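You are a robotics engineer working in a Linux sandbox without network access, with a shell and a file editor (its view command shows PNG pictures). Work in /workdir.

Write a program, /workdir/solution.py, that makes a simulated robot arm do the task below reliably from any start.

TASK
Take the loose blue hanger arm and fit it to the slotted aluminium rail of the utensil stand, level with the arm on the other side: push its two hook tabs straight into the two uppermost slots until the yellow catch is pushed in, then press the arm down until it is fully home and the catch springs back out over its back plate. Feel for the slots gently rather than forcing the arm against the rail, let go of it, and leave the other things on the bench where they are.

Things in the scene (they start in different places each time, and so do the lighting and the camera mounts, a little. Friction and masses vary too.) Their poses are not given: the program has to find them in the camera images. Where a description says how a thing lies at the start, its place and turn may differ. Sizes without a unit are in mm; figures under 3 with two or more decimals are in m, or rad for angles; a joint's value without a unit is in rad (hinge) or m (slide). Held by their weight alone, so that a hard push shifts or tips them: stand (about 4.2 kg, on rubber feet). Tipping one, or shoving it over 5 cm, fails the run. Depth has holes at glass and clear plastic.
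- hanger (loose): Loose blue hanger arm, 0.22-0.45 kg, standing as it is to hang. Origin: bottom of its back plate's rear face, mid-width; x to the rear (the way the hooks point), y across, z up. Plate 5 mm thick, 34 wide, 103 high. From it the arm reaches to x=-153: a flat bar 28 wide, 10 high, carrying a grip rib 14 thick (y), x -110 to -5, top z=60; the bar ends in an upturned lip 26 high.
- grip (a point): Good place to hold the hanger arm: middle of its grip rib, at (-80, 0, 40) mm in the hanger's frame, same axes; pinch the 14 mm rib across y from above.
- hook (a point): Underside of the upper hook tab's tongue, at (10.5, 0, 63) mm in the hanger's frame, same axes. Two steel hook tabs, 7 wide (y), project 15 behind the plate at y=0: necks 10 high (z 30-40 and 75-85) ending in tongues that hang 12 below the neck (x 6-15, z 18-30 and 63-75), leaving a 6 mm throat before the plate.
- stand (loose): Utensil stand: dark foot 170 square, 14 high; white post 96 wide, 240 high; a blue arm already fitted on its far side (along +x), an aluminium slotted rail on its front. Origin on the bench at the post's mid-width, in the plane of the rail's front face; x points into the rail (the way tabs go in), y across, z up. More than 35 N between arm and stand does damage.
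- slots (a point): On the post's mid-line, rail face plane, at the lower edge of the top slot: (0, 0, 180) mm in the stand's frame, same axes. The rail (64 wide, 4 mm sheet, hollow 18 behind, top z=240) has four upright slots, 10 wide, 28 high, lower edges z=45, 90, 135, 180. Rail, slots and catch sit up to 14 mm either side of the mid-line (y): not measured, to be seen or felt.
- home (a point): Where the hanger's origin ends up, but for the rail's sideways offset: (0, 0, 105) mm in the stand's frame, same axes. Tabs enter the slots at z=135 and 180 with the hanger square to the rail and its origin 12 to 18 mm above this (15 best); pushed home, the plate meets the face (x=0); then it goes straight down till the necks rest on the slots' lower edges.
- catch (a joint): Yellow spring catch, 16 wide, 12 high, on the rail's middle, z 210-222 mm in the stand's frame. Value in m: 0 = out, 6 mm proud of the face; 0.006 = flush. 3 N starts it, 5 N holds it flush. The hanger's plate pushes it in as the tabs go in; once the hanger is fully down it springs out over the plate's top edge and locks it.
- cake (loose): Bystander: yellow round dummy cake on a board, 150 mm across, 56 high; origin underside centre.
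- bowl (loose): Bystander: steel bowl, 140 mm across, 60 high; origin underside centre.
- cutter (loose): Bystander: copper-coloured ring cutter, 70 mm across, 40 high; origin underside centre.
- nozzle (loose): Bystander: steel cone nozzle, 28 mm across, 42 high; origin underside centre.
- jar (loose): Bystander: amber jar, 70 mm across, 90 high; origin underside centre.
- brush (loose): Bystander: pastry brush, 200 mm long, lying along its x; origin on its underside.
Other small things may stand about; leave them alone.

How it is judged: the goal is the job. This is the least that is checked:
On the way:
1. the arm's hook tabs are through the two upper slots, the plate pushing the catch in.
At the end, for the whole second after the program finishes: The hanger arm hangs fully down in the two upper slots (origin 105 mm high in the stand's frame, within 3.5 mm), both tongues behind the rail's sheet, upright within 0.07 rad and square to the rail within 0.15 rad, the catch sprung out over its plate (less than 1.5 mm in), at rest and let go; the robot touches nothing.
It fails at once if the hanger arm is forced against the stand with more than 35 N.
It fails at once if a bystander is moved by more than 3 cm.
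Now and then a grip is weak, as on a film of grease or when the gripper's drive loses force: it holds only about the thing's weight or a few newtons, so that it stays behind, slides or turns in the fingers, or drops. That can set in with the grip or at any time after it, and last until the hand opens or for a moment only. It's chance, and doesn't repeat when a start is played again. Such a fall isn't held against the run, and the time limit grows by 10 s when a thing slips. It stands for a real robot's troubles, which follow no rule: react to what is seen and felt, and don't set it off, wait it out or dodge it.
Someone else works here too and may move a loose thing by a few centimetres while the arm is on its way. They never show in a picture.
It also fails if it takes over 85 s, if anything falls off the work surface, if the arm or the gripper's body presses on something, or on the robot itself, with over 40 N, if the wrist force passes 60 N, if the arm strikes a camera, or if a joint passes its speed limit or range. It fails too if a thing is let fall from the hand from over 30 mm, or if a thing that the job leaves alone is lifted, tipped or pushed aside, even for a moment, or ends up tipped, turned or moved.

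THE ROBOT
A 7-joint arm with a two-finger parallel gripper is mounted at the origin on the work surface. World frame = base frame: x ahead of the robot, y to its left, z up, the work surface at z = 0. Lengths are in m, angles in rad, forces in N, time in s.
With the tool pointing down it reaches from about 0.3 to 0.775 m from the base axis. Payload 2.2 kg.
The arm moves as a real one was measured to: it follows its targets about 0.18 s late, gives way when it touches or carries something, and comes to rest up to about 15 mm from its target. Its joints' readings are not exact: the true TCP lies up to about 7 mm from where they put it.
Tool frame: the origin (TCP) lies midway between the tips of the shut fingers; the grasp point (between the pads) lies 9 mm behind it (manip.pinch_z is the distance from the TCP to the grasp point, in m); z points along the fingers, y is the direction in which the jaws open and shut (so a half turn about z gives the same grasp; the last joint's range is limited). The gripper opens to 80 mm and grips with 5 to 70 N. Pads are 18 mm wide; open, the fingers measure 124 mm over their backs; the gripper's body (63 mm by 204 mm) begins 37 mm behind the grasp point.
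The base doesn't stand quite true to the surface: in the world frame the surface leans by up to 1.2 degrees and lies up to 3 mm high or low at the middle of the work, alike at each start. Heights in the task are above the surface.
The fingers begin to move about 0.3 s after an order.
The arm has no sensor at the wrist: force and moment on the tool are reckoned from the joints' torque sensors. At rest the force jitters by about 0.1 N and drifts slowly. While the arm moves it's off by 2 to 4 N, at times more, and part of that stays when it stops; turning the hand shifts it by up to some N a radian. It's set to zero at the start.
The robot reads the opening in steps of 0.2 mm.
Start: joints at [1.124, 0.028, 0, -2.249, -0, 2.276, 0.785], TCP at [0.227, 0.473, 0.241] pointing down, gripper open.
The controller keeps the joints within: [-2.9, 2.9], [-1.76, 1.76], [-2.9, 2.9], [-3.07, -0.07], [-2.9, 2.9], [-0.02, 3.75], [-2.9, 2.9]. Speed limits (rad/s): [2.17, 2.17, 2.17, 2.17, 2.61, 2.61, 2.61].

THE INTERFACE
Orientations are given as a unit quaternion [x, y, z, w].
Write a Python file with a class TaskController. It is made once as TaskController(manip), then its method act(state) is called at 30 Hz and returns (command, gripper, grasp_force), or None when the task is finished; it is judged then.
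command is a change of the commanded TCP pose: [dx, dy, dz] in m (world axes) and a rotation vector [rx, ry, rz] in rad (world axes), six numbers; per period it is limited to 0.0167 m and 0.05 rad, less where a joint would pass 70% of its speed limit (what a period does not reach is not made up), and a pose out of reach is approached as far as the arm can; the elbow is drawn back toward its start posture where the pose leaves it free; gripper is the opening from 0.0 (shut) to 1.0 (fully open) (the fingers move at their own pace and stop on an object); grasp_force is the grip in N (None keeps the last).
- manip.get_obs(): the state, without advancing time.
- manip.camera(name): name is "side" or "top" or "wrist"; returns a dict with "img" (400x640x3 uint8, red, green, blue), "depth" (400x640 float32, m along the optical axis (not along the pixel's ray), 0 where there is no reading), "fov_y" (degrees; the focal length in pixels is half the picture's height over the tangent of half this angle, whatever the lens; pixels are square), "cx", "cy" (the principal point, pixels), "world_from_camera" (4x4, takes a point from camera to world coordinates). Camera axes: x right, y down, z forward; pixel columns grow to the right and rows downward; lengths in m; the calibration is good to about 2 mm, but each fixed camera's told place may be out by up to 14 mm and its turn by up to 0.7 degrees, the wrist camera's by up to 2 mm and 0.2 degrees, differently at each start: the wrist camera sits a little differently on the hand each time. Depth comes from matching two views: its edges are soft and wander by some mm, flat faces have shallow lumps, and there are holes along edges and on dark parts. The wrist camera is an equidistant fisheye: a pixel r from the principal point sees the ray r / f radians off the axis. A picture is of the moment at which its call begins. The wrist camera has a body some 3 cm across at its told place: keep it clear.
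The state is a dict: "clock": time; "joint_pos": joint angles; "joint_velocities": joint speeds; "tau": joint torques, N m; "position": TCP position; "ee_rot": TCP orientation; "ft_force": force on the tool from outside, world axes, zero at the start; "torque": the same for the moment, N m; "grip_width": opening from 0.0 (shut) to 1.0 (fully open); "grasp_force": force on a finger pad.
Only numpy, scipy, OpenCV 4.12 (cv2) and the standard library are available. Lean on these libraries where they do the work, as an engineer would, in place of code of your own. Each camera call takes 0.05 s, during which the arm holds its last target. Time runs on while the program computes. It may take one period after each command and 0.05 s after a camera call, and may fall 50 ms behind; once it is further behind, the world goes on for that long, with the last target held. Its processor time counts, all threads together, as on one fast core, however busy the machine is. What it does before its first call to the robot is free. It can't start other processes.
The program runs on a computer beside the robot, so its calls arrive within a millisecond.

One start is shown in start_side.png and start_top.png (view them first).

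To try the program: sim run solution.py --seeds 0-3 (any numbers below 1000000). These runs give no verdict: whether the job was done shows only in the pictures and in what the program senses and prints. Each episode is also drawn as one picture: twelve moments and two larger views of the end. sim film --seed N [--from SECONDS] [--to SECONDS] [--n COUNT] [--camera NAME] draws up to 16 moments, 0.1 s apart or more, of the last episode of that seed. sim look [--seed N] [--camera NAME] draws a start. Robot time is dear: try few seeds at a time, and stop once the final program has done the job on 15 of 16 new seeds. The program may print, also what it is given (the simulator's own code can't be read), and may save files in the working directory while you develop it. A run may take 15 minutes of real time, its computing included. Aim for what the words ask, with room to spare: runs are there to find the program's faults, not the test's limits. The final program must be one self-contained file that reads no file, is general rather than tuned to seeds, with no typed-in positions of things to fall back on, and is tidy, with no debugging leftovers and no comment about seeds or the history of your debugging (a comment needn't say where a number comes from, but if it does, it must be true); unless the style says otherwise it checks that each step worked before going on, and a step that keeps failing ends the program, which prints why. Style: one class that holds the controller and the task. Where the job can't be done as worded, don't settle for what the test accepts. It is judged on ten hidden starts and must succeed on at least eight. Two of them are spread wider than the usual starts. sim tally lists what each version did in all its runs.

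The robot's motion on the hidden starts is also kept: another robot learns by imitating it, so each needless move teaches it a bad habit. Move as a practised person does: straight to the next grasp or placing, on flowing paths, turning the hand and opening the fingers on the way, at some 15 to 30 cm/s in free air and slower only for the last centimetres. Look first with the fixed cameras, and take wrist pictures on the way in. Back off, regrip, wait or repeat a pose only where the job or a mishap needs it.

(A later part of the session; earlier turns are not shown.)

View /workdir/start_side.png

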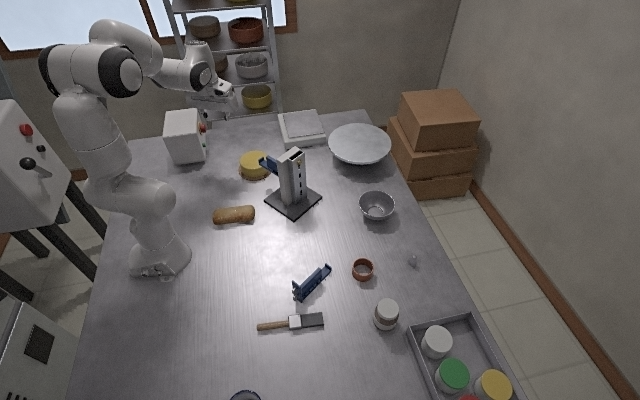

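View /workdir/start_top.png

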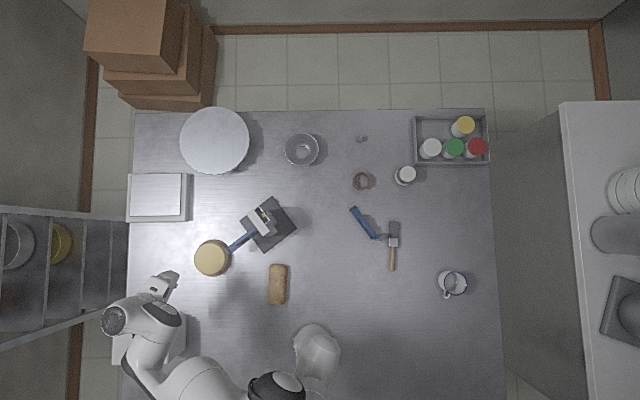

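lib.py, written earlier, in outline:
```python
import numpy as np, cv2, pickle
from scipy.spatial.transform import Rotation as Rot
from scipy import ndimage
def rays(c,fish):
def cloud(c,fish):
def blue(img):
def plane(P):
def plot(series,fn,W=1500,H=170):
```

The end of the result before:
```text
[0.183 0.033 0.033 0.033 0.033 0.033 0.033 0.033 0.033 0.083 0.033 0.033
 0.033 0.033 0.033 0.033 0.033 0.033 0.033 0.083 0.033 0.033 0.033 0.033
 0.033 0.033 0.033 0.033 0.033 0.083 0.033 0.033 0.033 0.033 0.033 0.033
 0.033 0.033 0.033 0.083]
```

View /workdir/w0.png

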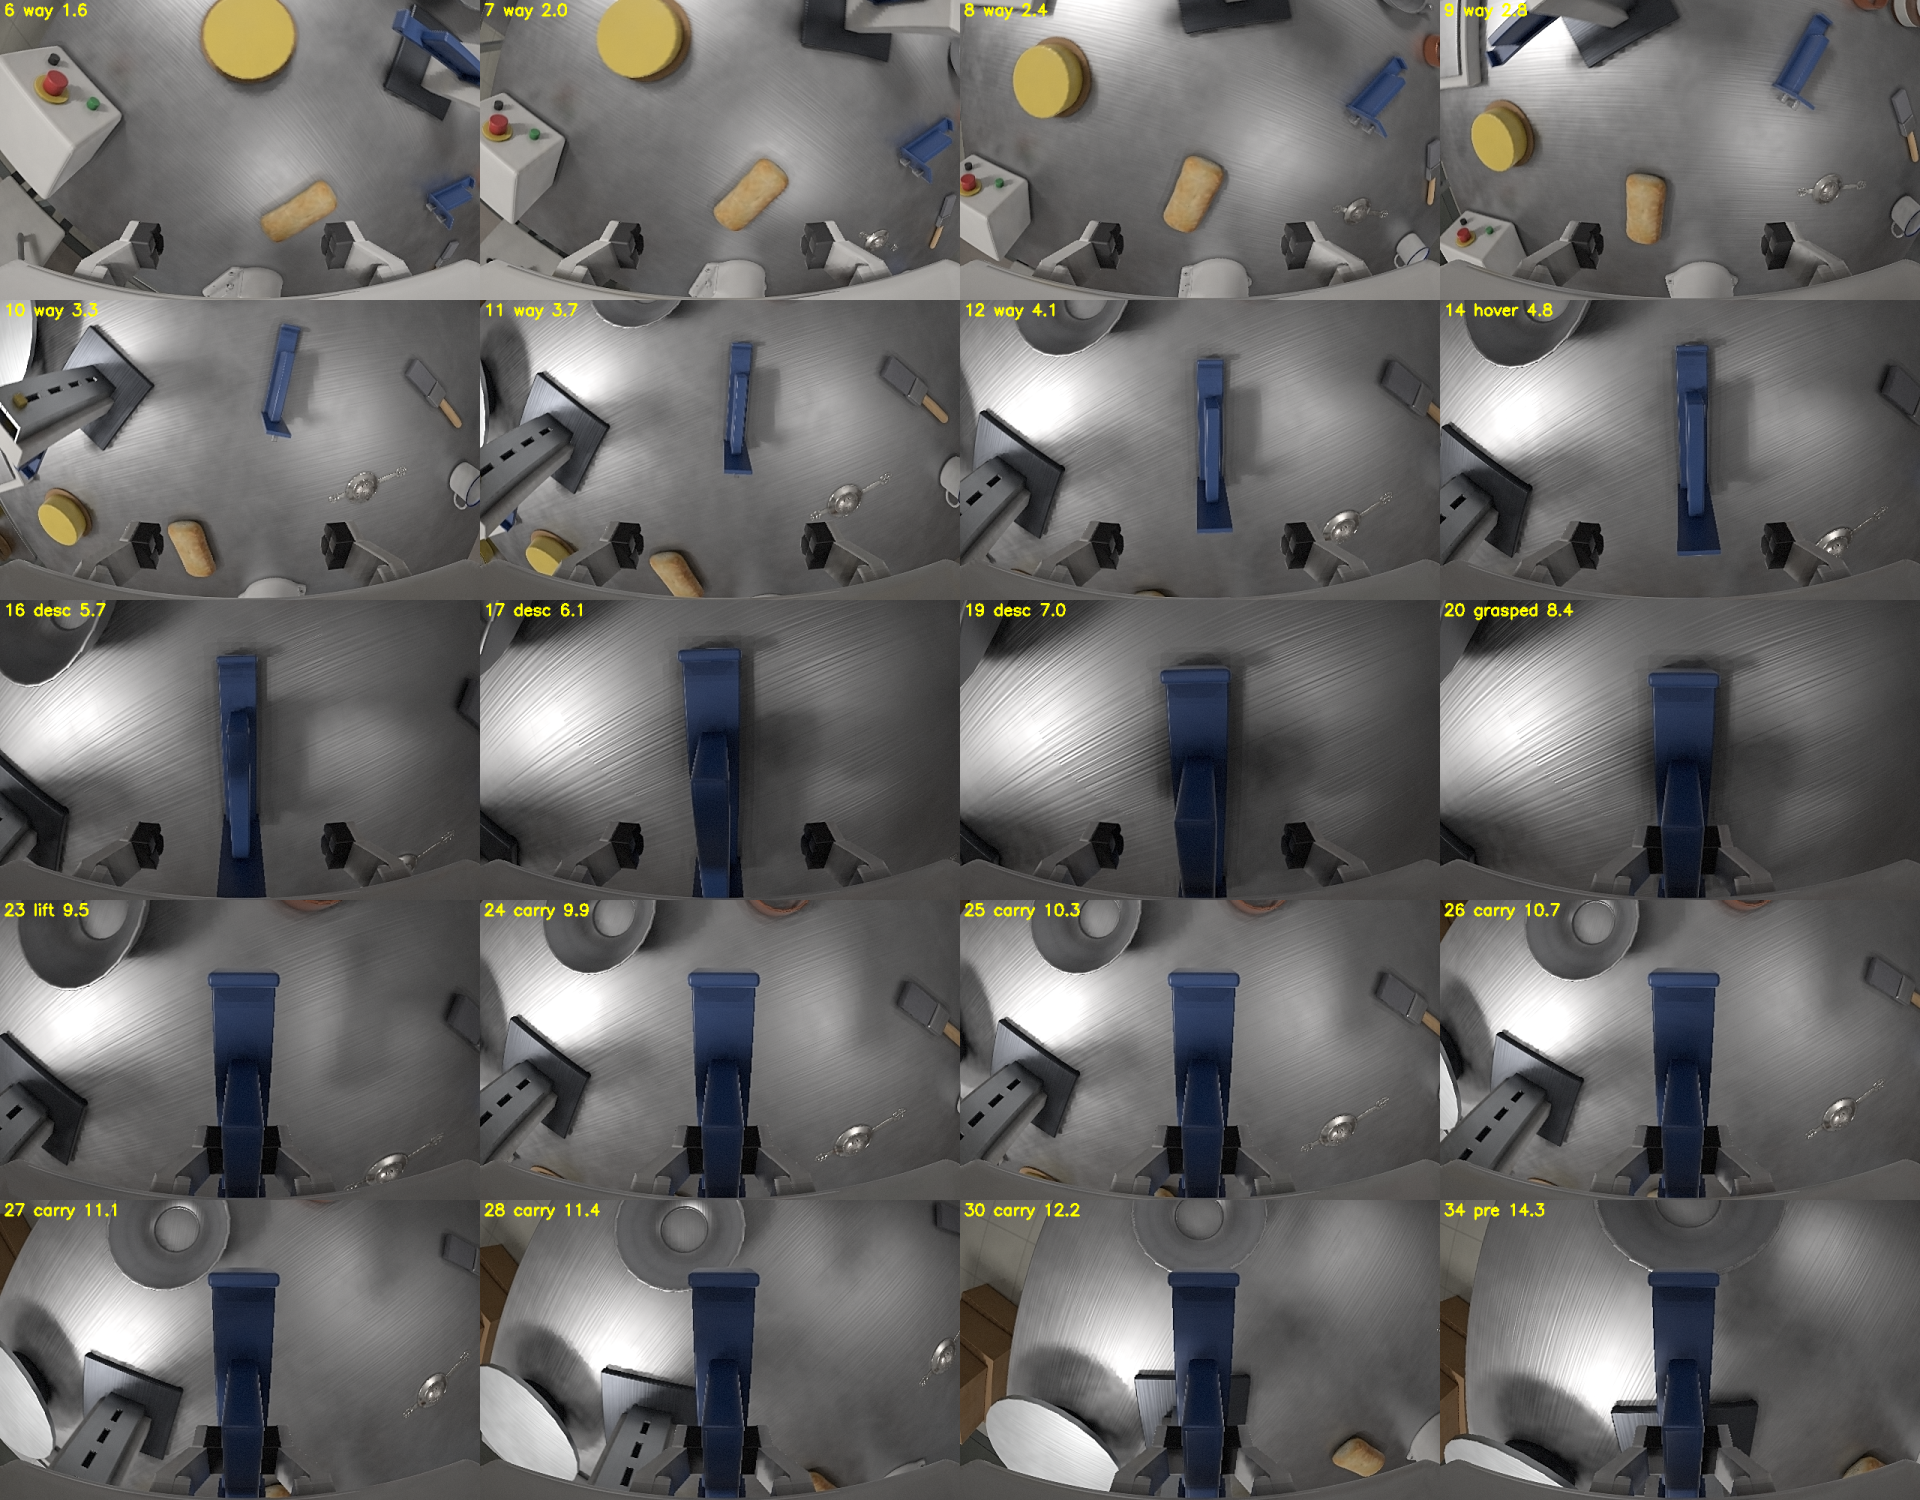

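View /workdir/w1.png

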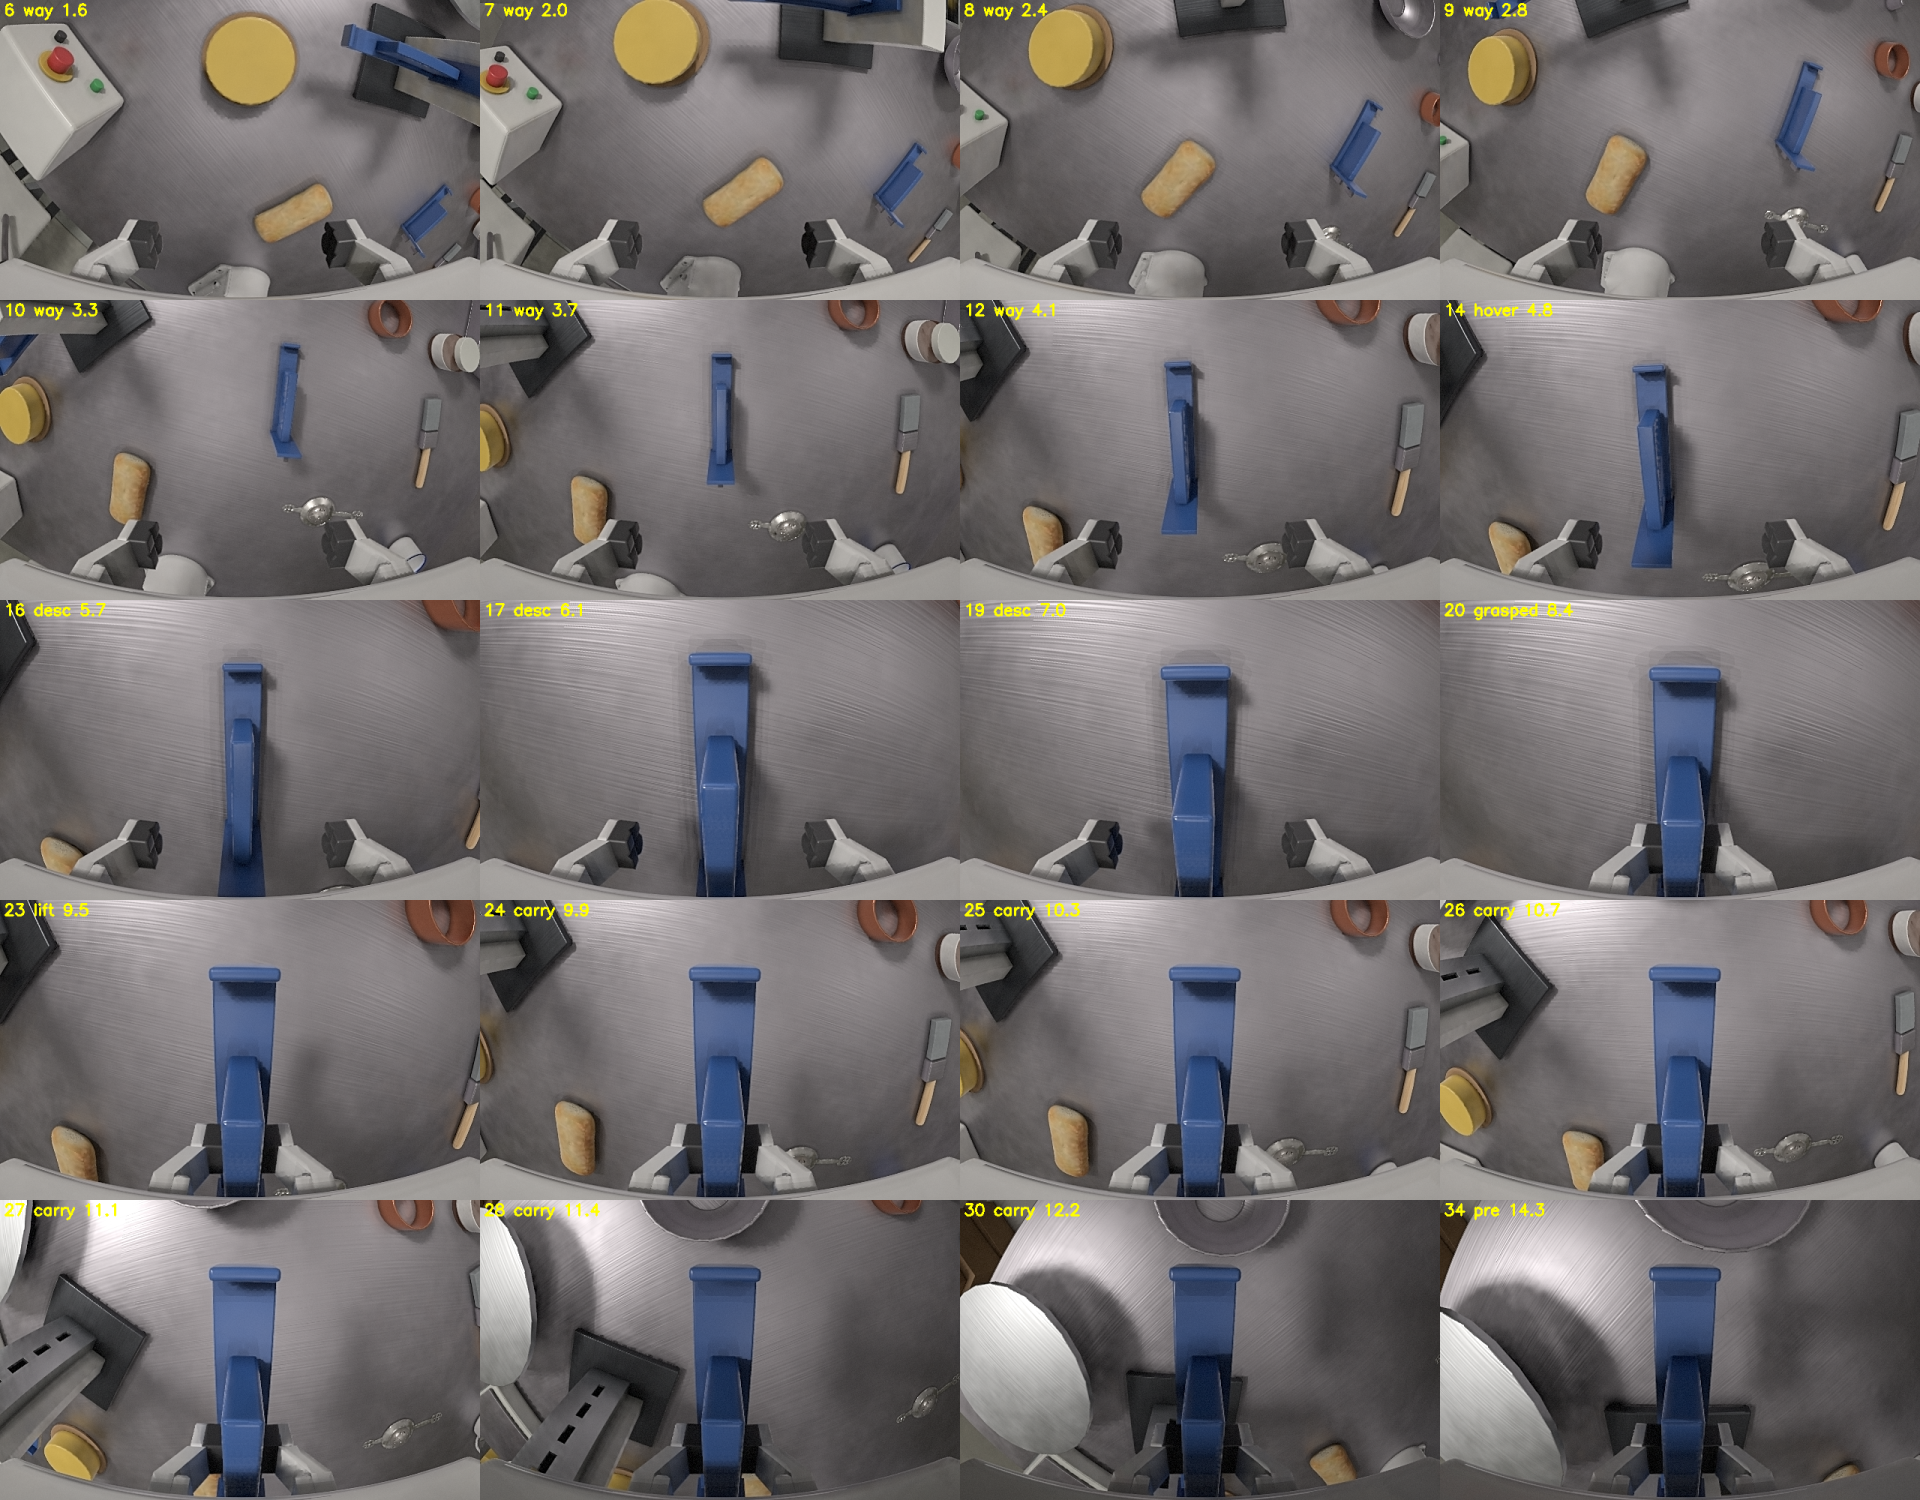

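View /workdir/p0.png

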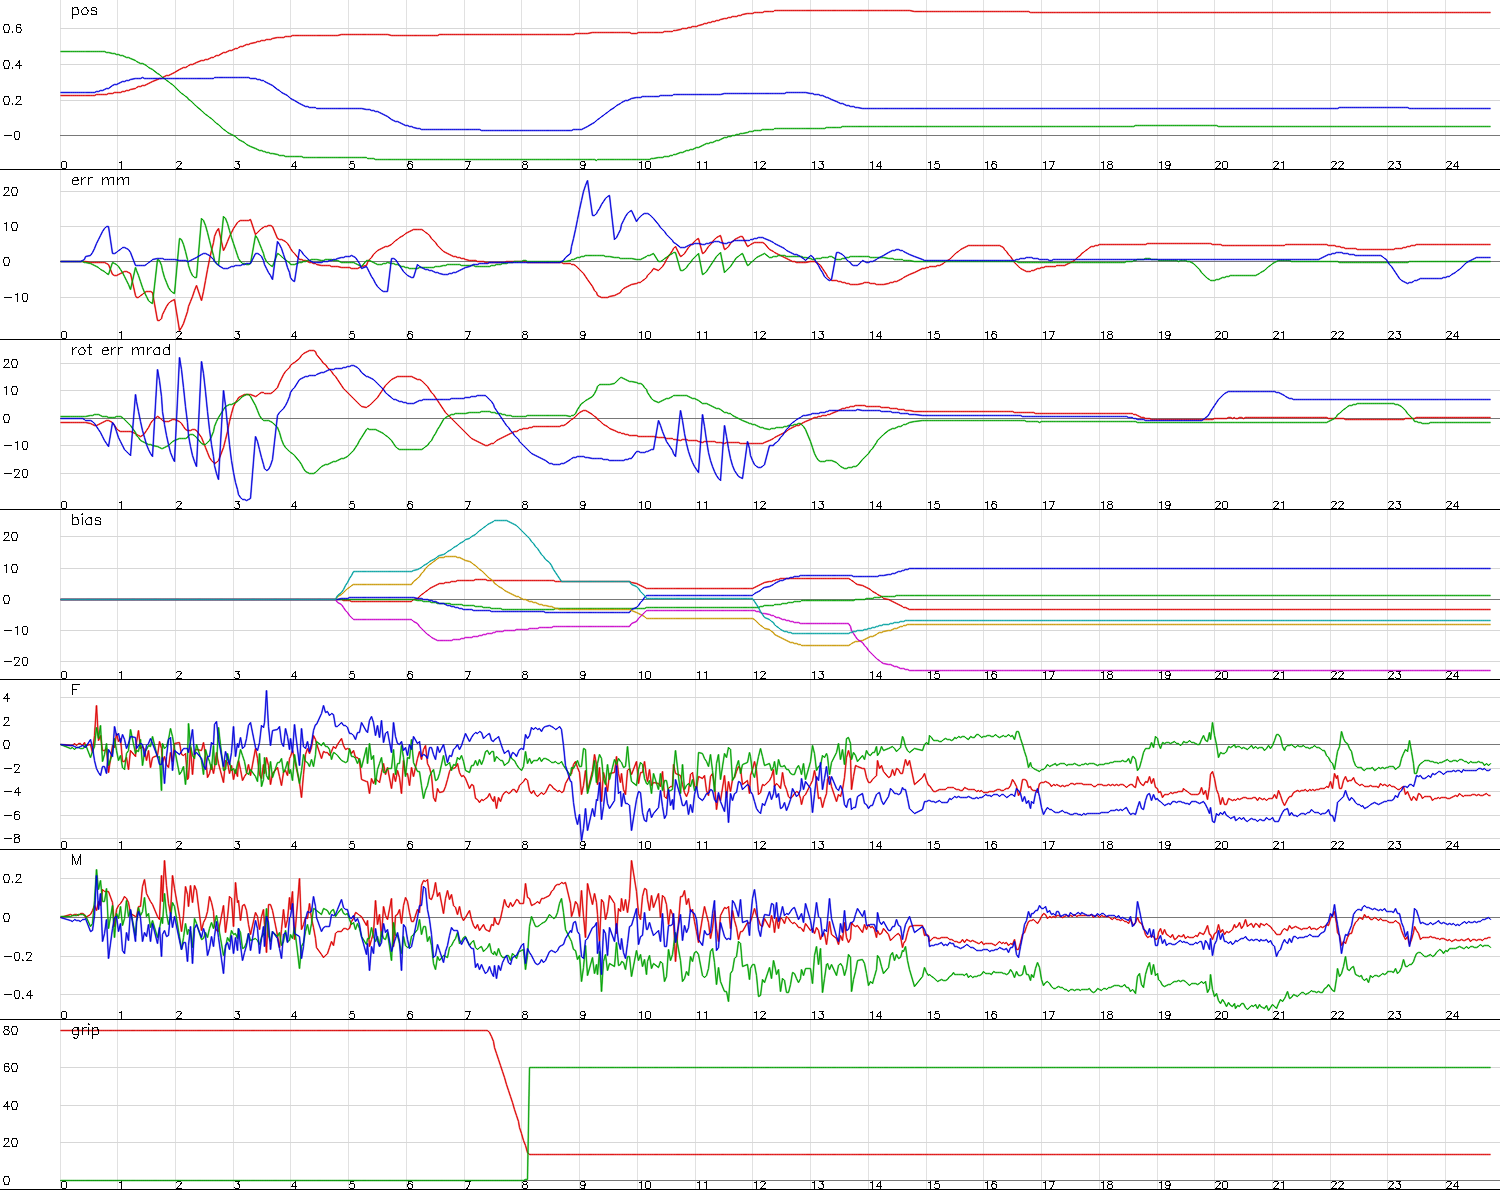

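```bash
cd /workdir; cat > arm.py <<'E'
from lib import *
DH=[(0,.333,0),(0,0,-1),(0,.316,1),(.0825,0,1),(-.0825,.384,-1),(0,0,1),(.088,0,1)]
def frames(q):
    T=np.eye(4);F=[]
    for (a,d,s),t in zip(DH,q):
        c=1-abs(s);ct,st=np.cos(t),np.sin(t)
        T=T@np.array([[ct,-st,0,a],[st*c,ct*c,-s,-s*d],[st*s,ct*s,c,c*d],[0,0,0,1]]);F.append(T)
    E=np.eye(4);E[:3,:3]=Rz45;E[2,3]=TL
    return F,T@E
Rz45=Rot.from_euler('z',-np.pi/4).as_matrix();TL=.107+.1034+.0088
def jac(q):
    F,T=frames(q);F=np.array(F);z=F[:,:3,2];return np.vstack([np.cross(z,T[:3,3]-F[:,:3,3]).T,z.T]),T
ms=[4.97,.647,3.23,3.59,1.226,1.667,.735+.8];cs=[(.004,.002,-.05),(-.003,-.029,.003),(.0275,.039,-.0665),(-.053,.104,.027),(-.012,.041,-.038),(.06,-.014,-.01),(.005,0,.1)]
Is=[.02,.02,.03,.025,.03,.004,.012]
def mass(q):
    F,T=frames(q);F=np.array(F);z=F[:,:3,2];M=np.eye(7)*.1
    for i in range(7):
        p=F[i,:3,:3]@cs[i]+F[i,:3,3];Jv=np.cross(z,p-F[:,:3,3]).T;Jw=z.T.copy();Jv[:,i+1:]=0;Jw[:,i+1:]=0;M+=ms[i]*Jv.T@Jv+Is[i]*Jw.T@Jw
    return M
def rot(p): return Rot.from_rotvec([p[3],p[4],0])*Rot.from_euler('xz',[np.pi,p[5]])
E
cat > a3.py <<'E'
from arm import *
from scipy.optimize import least_squares
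from scipy.ndimage import gaussian_filter1d as gf
D=[]
for j,h in enumerate(('f4656d','177e00')):
    d=pickle.load(open(f'data/r_{h}.pkl','rb'));L={k:np.array([l[k] for l in d['log']]) for k in d['log'][0]};t=L['clock'];q=L['joint_pos']
    J=np.array([jac(x)[0] for x in q]);print((jac(q[300])[1][:3,3]-L['position'][300]))
    cp=L['ref'][:,:3]+L['bias'][:,:3];cr=[Rot.from_rotvec(b[3:])*rot(r) for r,b in zip(L['ref'],L['bias'])]
    e=np.c_[cp-L['position'],[(r*Rot.from_quat(x).inv()).as_rotvec() for r,x in zip(cr,L['ee_rot'])]]
    dq=np.array([np.linalg.pinv(a)@b for a,b in zip(J,e)])
    D.append((t,q,L['joint_velocities'],J,q+dq,np.array([mass(x) for x in q])))
    if j==0:
        m=t>11.5
        plot([(f'q{i+1} mrad: meas, cmd',t[m],(np.c_[q[m,i],(q+dq)[m,i]]-q[-1,i]).clip(-.04,.04)*1e3) for i in range(7)],'p0.png')
def res(p,show=0):
    out=[]
    for j,(t,q,v,J,qd,M) in enumerate(D):
        Kx=np.r_[[p[0]]*3,[p[1]]*3];Dx=np.r_[[37]*3,[2]*3]*p[2];Kq=np.array([40,30,50,25,35,25,10.]);Dq=np.array([4,6,5,5,3,2,1.])*p[3]
        K=np.einsum('nij,i,nik->njk',J,Kx,J)+np.diag(Kq);Dm=np.einsum('nij,i,nik->njk',J,Dx,J)+np.diag(Dq)
        tc=np.r_[t[1:],t[-1]+.033]-.0333/2
        qc=np.array([np.interp(t-p[4],tc,x) for x in qd.T]).T
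        a=np.gradient(gf(v,.7,axis=0),t,axis=0)
        tau=np.einsum('nij,nj->ni',Dm,v)+p[14]*np.einsum('nij,nj->ni',M,a)+p[5:12]*np.tanh(v/.005)+J[:,2]*p[12+j]*(t>8.8)[:,None]
        pred=np.linalg.solve(K,tau[...,None])[...,0];r=np.einsum('nij,nj->ni',J,qc-q-pred)*[1,1,1,.3,.3,.3]*1e3
        m=(np.linalg.norm(v,axis=1)>.08);out.append(r[m].ravel())
        if show: print(r[m].std(0))
    return np.concatenate(out)
r=least_squares(res,np.r_[400,15,1,1,.05,[.5]*7,3,3,1],x_scale='jac',loss='soft_l1');print(r.x.round(3));res(r.x,1)
E
python3 a3.py
```

View /workdir/p0.png

```text
[ 1.11022302e-16 -3.19189120e-16  0.00000000e+00]
[ 0.00000000e+00 -3.88578059e-16 -2.77555756e-17]
[2.26824e+02 8.26800e+00 3.69000e-01 1.08300e+00 9.20000e-02 6.59000e-01
 3.23000e-01 8.80000e-01 9.26000e-01 7.71000e-01 5.05000e-01 3.93000e-01
 2.57500e+00 2.69000e+00 4.25000e-01]
[3.09366223 1.69147731 1.41839345 2.09916456 1.50420977 2.69550779]
[3.17000697 1.68401437 1.54386531 2.27069883 1.61501763 2.39481643]
```

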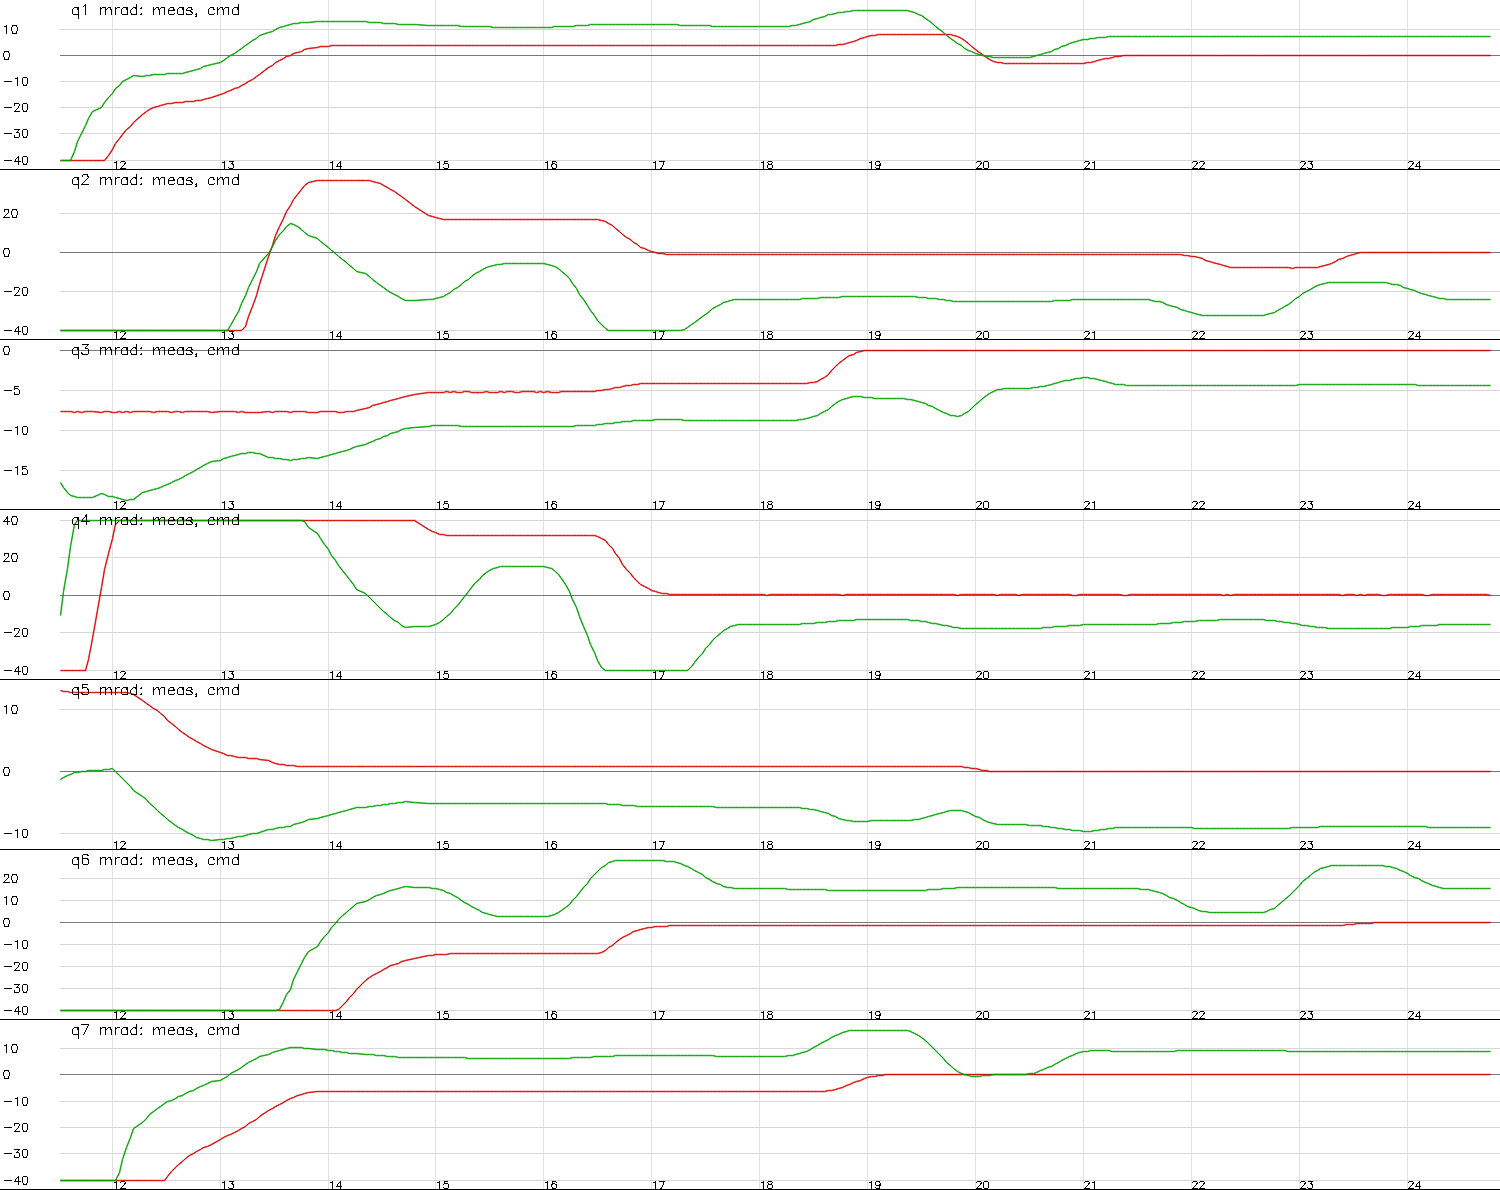

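```bash
cd /workdir; which gcc cc clang; cat > a4.py <<'E'
from arm import *
from scipy.optimize import least_squares
from scipy.ndimage import gaussian_filter1d as gf
np.set_printoptions(suppress=True,linewidth=150)
D=[];dt=1/60
for j,h in enumerate(('f4656d','177e00')):
    d=pickle.load(open(f'data/r_{h}.pkl','rb'));L={k:np.array([l[k] for l in d['log']]) for k in d['log'][0]};t=L['clock'];q=L['joint_pos']
    print(q[::40][:10].round(3))
    J=np.array([jac(x)[0] for x in q])
    cp=L['ref'][:,:3]+L['bias'][:,:3];cr=[Rot.from_rotvec(b[3:])*rot(r) for r,b in zip(L['ref'],L['bias'])]
    qd=[];x=q[0].copy()
    for p,r,qq in zip(cp,cr,q):
        x=qq.copy()
        for _ in range(3):
            a,T=jac(x);x=x+np.linalg.pinv(a)@np.r_[p-T[:3,3],(r*Rot.from_matrix(T[:3,:3]).inv()).as_rotvec()]
        qd.append(x)
    qd=np.array(qd);ts=np.arange(0,24.5,dt);tc=np.r_[t[1:],t[-1]+1/30]-1/30
    i=np.clip(np.searchsorted(t,ts),0,len(t)-1)
    D.append((np.array([np.interp(ts,t,x) for x in q.T]).T,J[i],np.array([mass(x) for x in q])[i],qd[np.clip(np.searchsorted(tc,ts+.005)-1,0,None)]))
Q,J,M,QD=[np.array(x) for x in zip(*D)]
def sim(P):
    n=len(P);Kx=np.repeat(P[:,0:2],3,1);Dx=np.r_[[37]*3,[2]*3]*P[:,2:3];Kq=np.array([40,30,50,25,35,25,10.])*P[:,15:16];Dq=np.array([4,6,5,5,3,2,1.])*P[:,3:4];I=np.eye(7)
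    q=np.repeat(Q[None,:,0],n,0);v=q*0;f=q*0;out=[];fr=P[:,None,5:12]
    for k in range(len(ts)):
        out.append(np.einsum('sij,psj->psi',J[:,k],q-Q[:,k]))
        s=np.clip(k-P[:,4]/dt,0,len(ts)-2);i=s.astype(int);w=(s-i)[:,None,None];qc=QD[:,i].transpose(1,0,2)*(1-w)+QD[:,i+1].transpose(1,0,2)*w
        j=J[:,k];K=np.einsum('sij,pi,sik->psjk',j,Kx,j)+(Kq[:,None,None]*I);Dm=np.einsum('sij,pi,sik->psjk',j,Dx,j)+Dq[:,None,None]*I
        m=M[:,k]*P[:,14,None,None,None];A=np.linalg.inv(m/dt+Dm+K*dt/2)
        tau=(K@(qc-q)[...,None]+m@v[...,None]/dt)[...,0]-j[:,2]*P[:,12:14,None]*(ts[k]>8.8)+P[:,None,16:23]
        v=(A@(tau+f)[...,None])[...,0]
        for _ in range(4):
            for a in range(7):
                nf=np.clip(f[...,a]-v[...,a]/A[...,a,a],-fr[...,a],fr[...,a]);v+=A[...,a]*(nf-f[...,a])[...,None];f[...,a]=nf
        q=q+v*dt
    return (np.array(out).transpose(1,2,0,3)*[1,1,1,.2,.2,.2]*1e3)
p0=np.r_[400,15,1,1,.05,[.7]*7,3,3,1,1,[0]*7];sc=np.r_[p0[:16],[.5]*7]
def jf(p):
    r=sim(np.vstack([p,p+np.diag(sc*.02)])).reshape(len(p)+1,-1);return ((r[1:]-r[0])/(sc*.02)[:,None]).T
r=least_squares(lambda p:sim(p[None]).ravel(),p0,jf,x_scale=sc,max_nfev=25);print(r.x.round(3));o=sim(r.x[None])[0];print(o.std(1));np.save('armp.npy',r.x)
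E
time python3 a4.py
```

```text
[[ 1.124  0.027  0.    -2.248 -0.     2.276  0.785]
 [ 0.961 -0.233 -0.12  -2.32  -0.021  2.084  0.861]
 [ 0.368 -0.154 -0.419 -2.216 -0.063  2.083  0.954]
 [ 0.083  0.325 -0.297 -2.106  0.136  2.4    0.943]
 [-0.093  0.556 -0.129 -2.1    0.146  2.638  0.899]
 [-0.157  0.584 -0.07  -2.067  0.133  2.644  0.892]
 [-0.175  0.56  -0.056 -2.064  0.094  2.625  0.907]
 [-0.161  0.241 -0.025 -1.997  0.042  2.243  1.112]
 [ 0.048  0.52  -0.008 -1.549  0.036  2.068  1.856]
 [ 0.075  0.642 -0.008 -1.524  0.024  2.151  1.928]]
[[ 1.124  0.027  0.    -2.248  0.     2.276  0.785]
 [ 0.988 -0.249 -0.112 -2.336 -0.027  2.083  0.785]
 [ 0.425 -0.333 -0.43  -2.379 -0.14   2.078  0.54 ]
 [ 0.158  0.162 -0.35  -2.344  0.087  2.483  0.33 ]
 [ 0.004  0.396 -0.131 -2.41   0.172  2.791  0.28 ]
 [-0.064  0.421 -0.071 -2.384  0.161  2.801  0.273]
 [-0.083  0.392 -0.059 -2.382  0.109  2.772  0.301]
 [-0.077  0.026 -0.013 -2.287  0.037  2.322  0.599]
 [ 0.154  0.48   0.017 -1.615  0.025  2.094  1.675]
 [ 0.188  0.61   0.009 -1.577  0.016  2.173  1.764]]
[2649.101   74.931    4.42    10.272    0.093    5.646    7.73     6.567   12.857   10.055    5.686    4.206   29.639   31.411    5.483   10.367
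    4.406    3.032   -2.517    2.277   -1.179   -1.074    0.98 ]
[[0.90705263 0.7216629  0.70978787 0.42942641 0.55387438 0.6811463 ]
 [0.88398175 0.78262429 0.72726563 0.51266174 0.8129641  0.68906043]]
which: no gcc in (/usr/local/sbin:/usr/local/bin:/usr/sbin:/usr/bin:/sbin:/bin)
which: no cc in (/usr/local/sbin:/usr/local/bin:/usr/sbin:/usr/bin:/sbin:/bin)
which: no clang in (/usr/local/sbin:/usr/local/bin:/usr/sbin:/usr/bin:/sbin:/bin)

real	0m21.674s
user	0m34.813s
sys	0m0.119s
```

```bash
cd /workdir; cat > a5.py <<'E'
from lib import *
A=pickle.load(open('data/r_f4656d.pkl','rb'))['pics'];B=pickle.load(open('data/r_177e00.pkl','rb'))['pics']
o=[];o2=[]
for p,x,y in((A[27],70,200),(B[28],70,170),(A[34],220,200),(A[28],120,200),(B[27],10,90),(B[34],220,200)):
    o.append(cv2.resize(((p['img'][y:y+200,x:x+210,::-1]/255.)**.7*255).astype('u1'),None,fx=3,fy=3,interpolation=cv2.INTER_NEAREST))
    z=cloud(p,1)[y:y+200,x:x+210,2];c=cv2.applyColorMap((((z+.01)/.05)%1*255).astype('u1'),cv2.COLORMAP_TURBO);c[p['depth'][y:y+200,x:x+210]==0]=0
    o2.append(cv2.resize(c,None,fx=3,fy=3,interpolation=cv2.INTER_NEAREST))
sheet(o,'m.png',3,1);sheet(o2,'m2.png',3,1)
for P in(A,B):
  for i,p in enumerate(P):
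    if p['name']!='wrist':continue
    X=cloud(p,1);m=(abs(X[...,2])<.03)&(p['depth']>0);k,s=plane(X[m][::5]);print(i,p['tag'],(k[:2]*1e3).round(1),round((k@[.55,0,1])*1e3,1),round(s*1e3,2))
E
python3 a5.py
```

View /workdir/m.png

View /workdir/m2.png

```text
2  [23.  22.8] 7.4 0.88
3 way [23.  22.8] 7.4 0.87
4 way [23.7 22.1] 7.8 0.9
5 way [24.6 19.8] 8.5 0.96
6 way [24.5 16.7] 8.8 0.96
7 way [23.8 12.4] 8.5 0.98
8 way [21.7  7.3] 7.3 0.98
9 way [18.6  2.9] 5.5 0.98
10 way [14.2 -1.4] 2.6 0.98
11 way [12.2 -2.2] 1.7 0.92
12 way [12.  -1.5] 1.7 0.85
13 way [12.1 -0.8] 1.8 0.83
14 hover [12.  -0.7] 1.8 0.83
15 desc [11.9 -0.8] 1.7 0.83
16 desc [12.3  0. ] 1.6 0.81
17 desc [12.4  1.6] 1.9 0.68
18 desc [12.3  1.6] 1.9 0.66
19 desc [12.2  1.7] 1.8 0.67
20 grasped [12.5  1.5] 1.7 0.66
21 lift [12.7  1.6] 1.8 0.66
22 lift [14.   1.1] 1.8 0.73
23 lift [13.1 -0.9] 1.4 0.9
24 carry [12.3 -2.4] 1.2 0.91
25 carry [12.6 -2.6] 1.3 0.93
26 carry [13.4 -2.3] 1.6 0.95
27 carry [14.8 -1.8] 2.2 0.97
28 carry [16.2 -1.5] 2.6 0.97
29 carry [17.3 -1.3] 2.9 0.96
30 carry [17.9 -1.4] 3.0 0.95
31 pre [18.  -1.2] 2.9 0.95
32 pre [18.3 -1. ] 3.1 0.91
33 pre [18.7 -0. ] 3.2 0.86
34 pre [18.6  0.3] 3.2 0.84
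35 pre [18.6  0.6] 3.2 0.84
2  [19.6 23.3] 7.4 0.89
3 way [19.7 23.5] 7.4 0.89
4 way [20.3 22.8] 7.9 0.91
5 way [21.3 20.8] 8.7 0.98
6 way [21.5 18.7] 9.1 0.98
7 way [21.2 15.5] 9.1 0.99
8 way [20. 11.] 8.6 0.99
9 way [17.9  6.8] 7.3 0.97
10 way [14.4  2.6] 5.1 0.98
11 way [12.4  1.9] 4.1 0.93
12 way [11.6  2.8] 3.9 0.81
13 way [11.5  3.6] 4.0 0.79
14 hover [11.4  3.5] 3.9 0.78
15 desc [11.4  3.6] 4.0 0.79
16 desc [12.2  5.6] 4.4 0.72
17 desc [12.5  7.4] 4.6 0.66
18 desc [12.4  7.7] 4.5 0.67
19 desc [12.3  7.5] 4.5 0.66
20 grasped [12.4  7.6] 4.4 0.65
21 lift [12.7  7.6] 4.5 0.66
22 lift [13.3  7.1] 4.7 0.65
23 lift [12.8  4.5] 4.4 0.74
24 carry [12.3  2.7] 4.3 0.82
25 carry [12.6  2.5] 4.5 0.85
26 carry [13.9  3.2] 4.8 0.88
27 carry [15.9  4.1] 5.1 0.88
28 carry [18.3  4.6] 5.2 0.87
29 carry [20.3  4.5] 5.1 0.87
30 carry [21.4  4.2] 5.1 0.89
31 pre [21.8  4. ] 4.9 0.9
32 pre [22.   4.6] 4.9 0.84
33 pre [22.   5.7] 4.9 0.77
34 pre [21.9  6. ] 4.9 0.75
35 pre [21.8  6.2] 4.9 0.74
```

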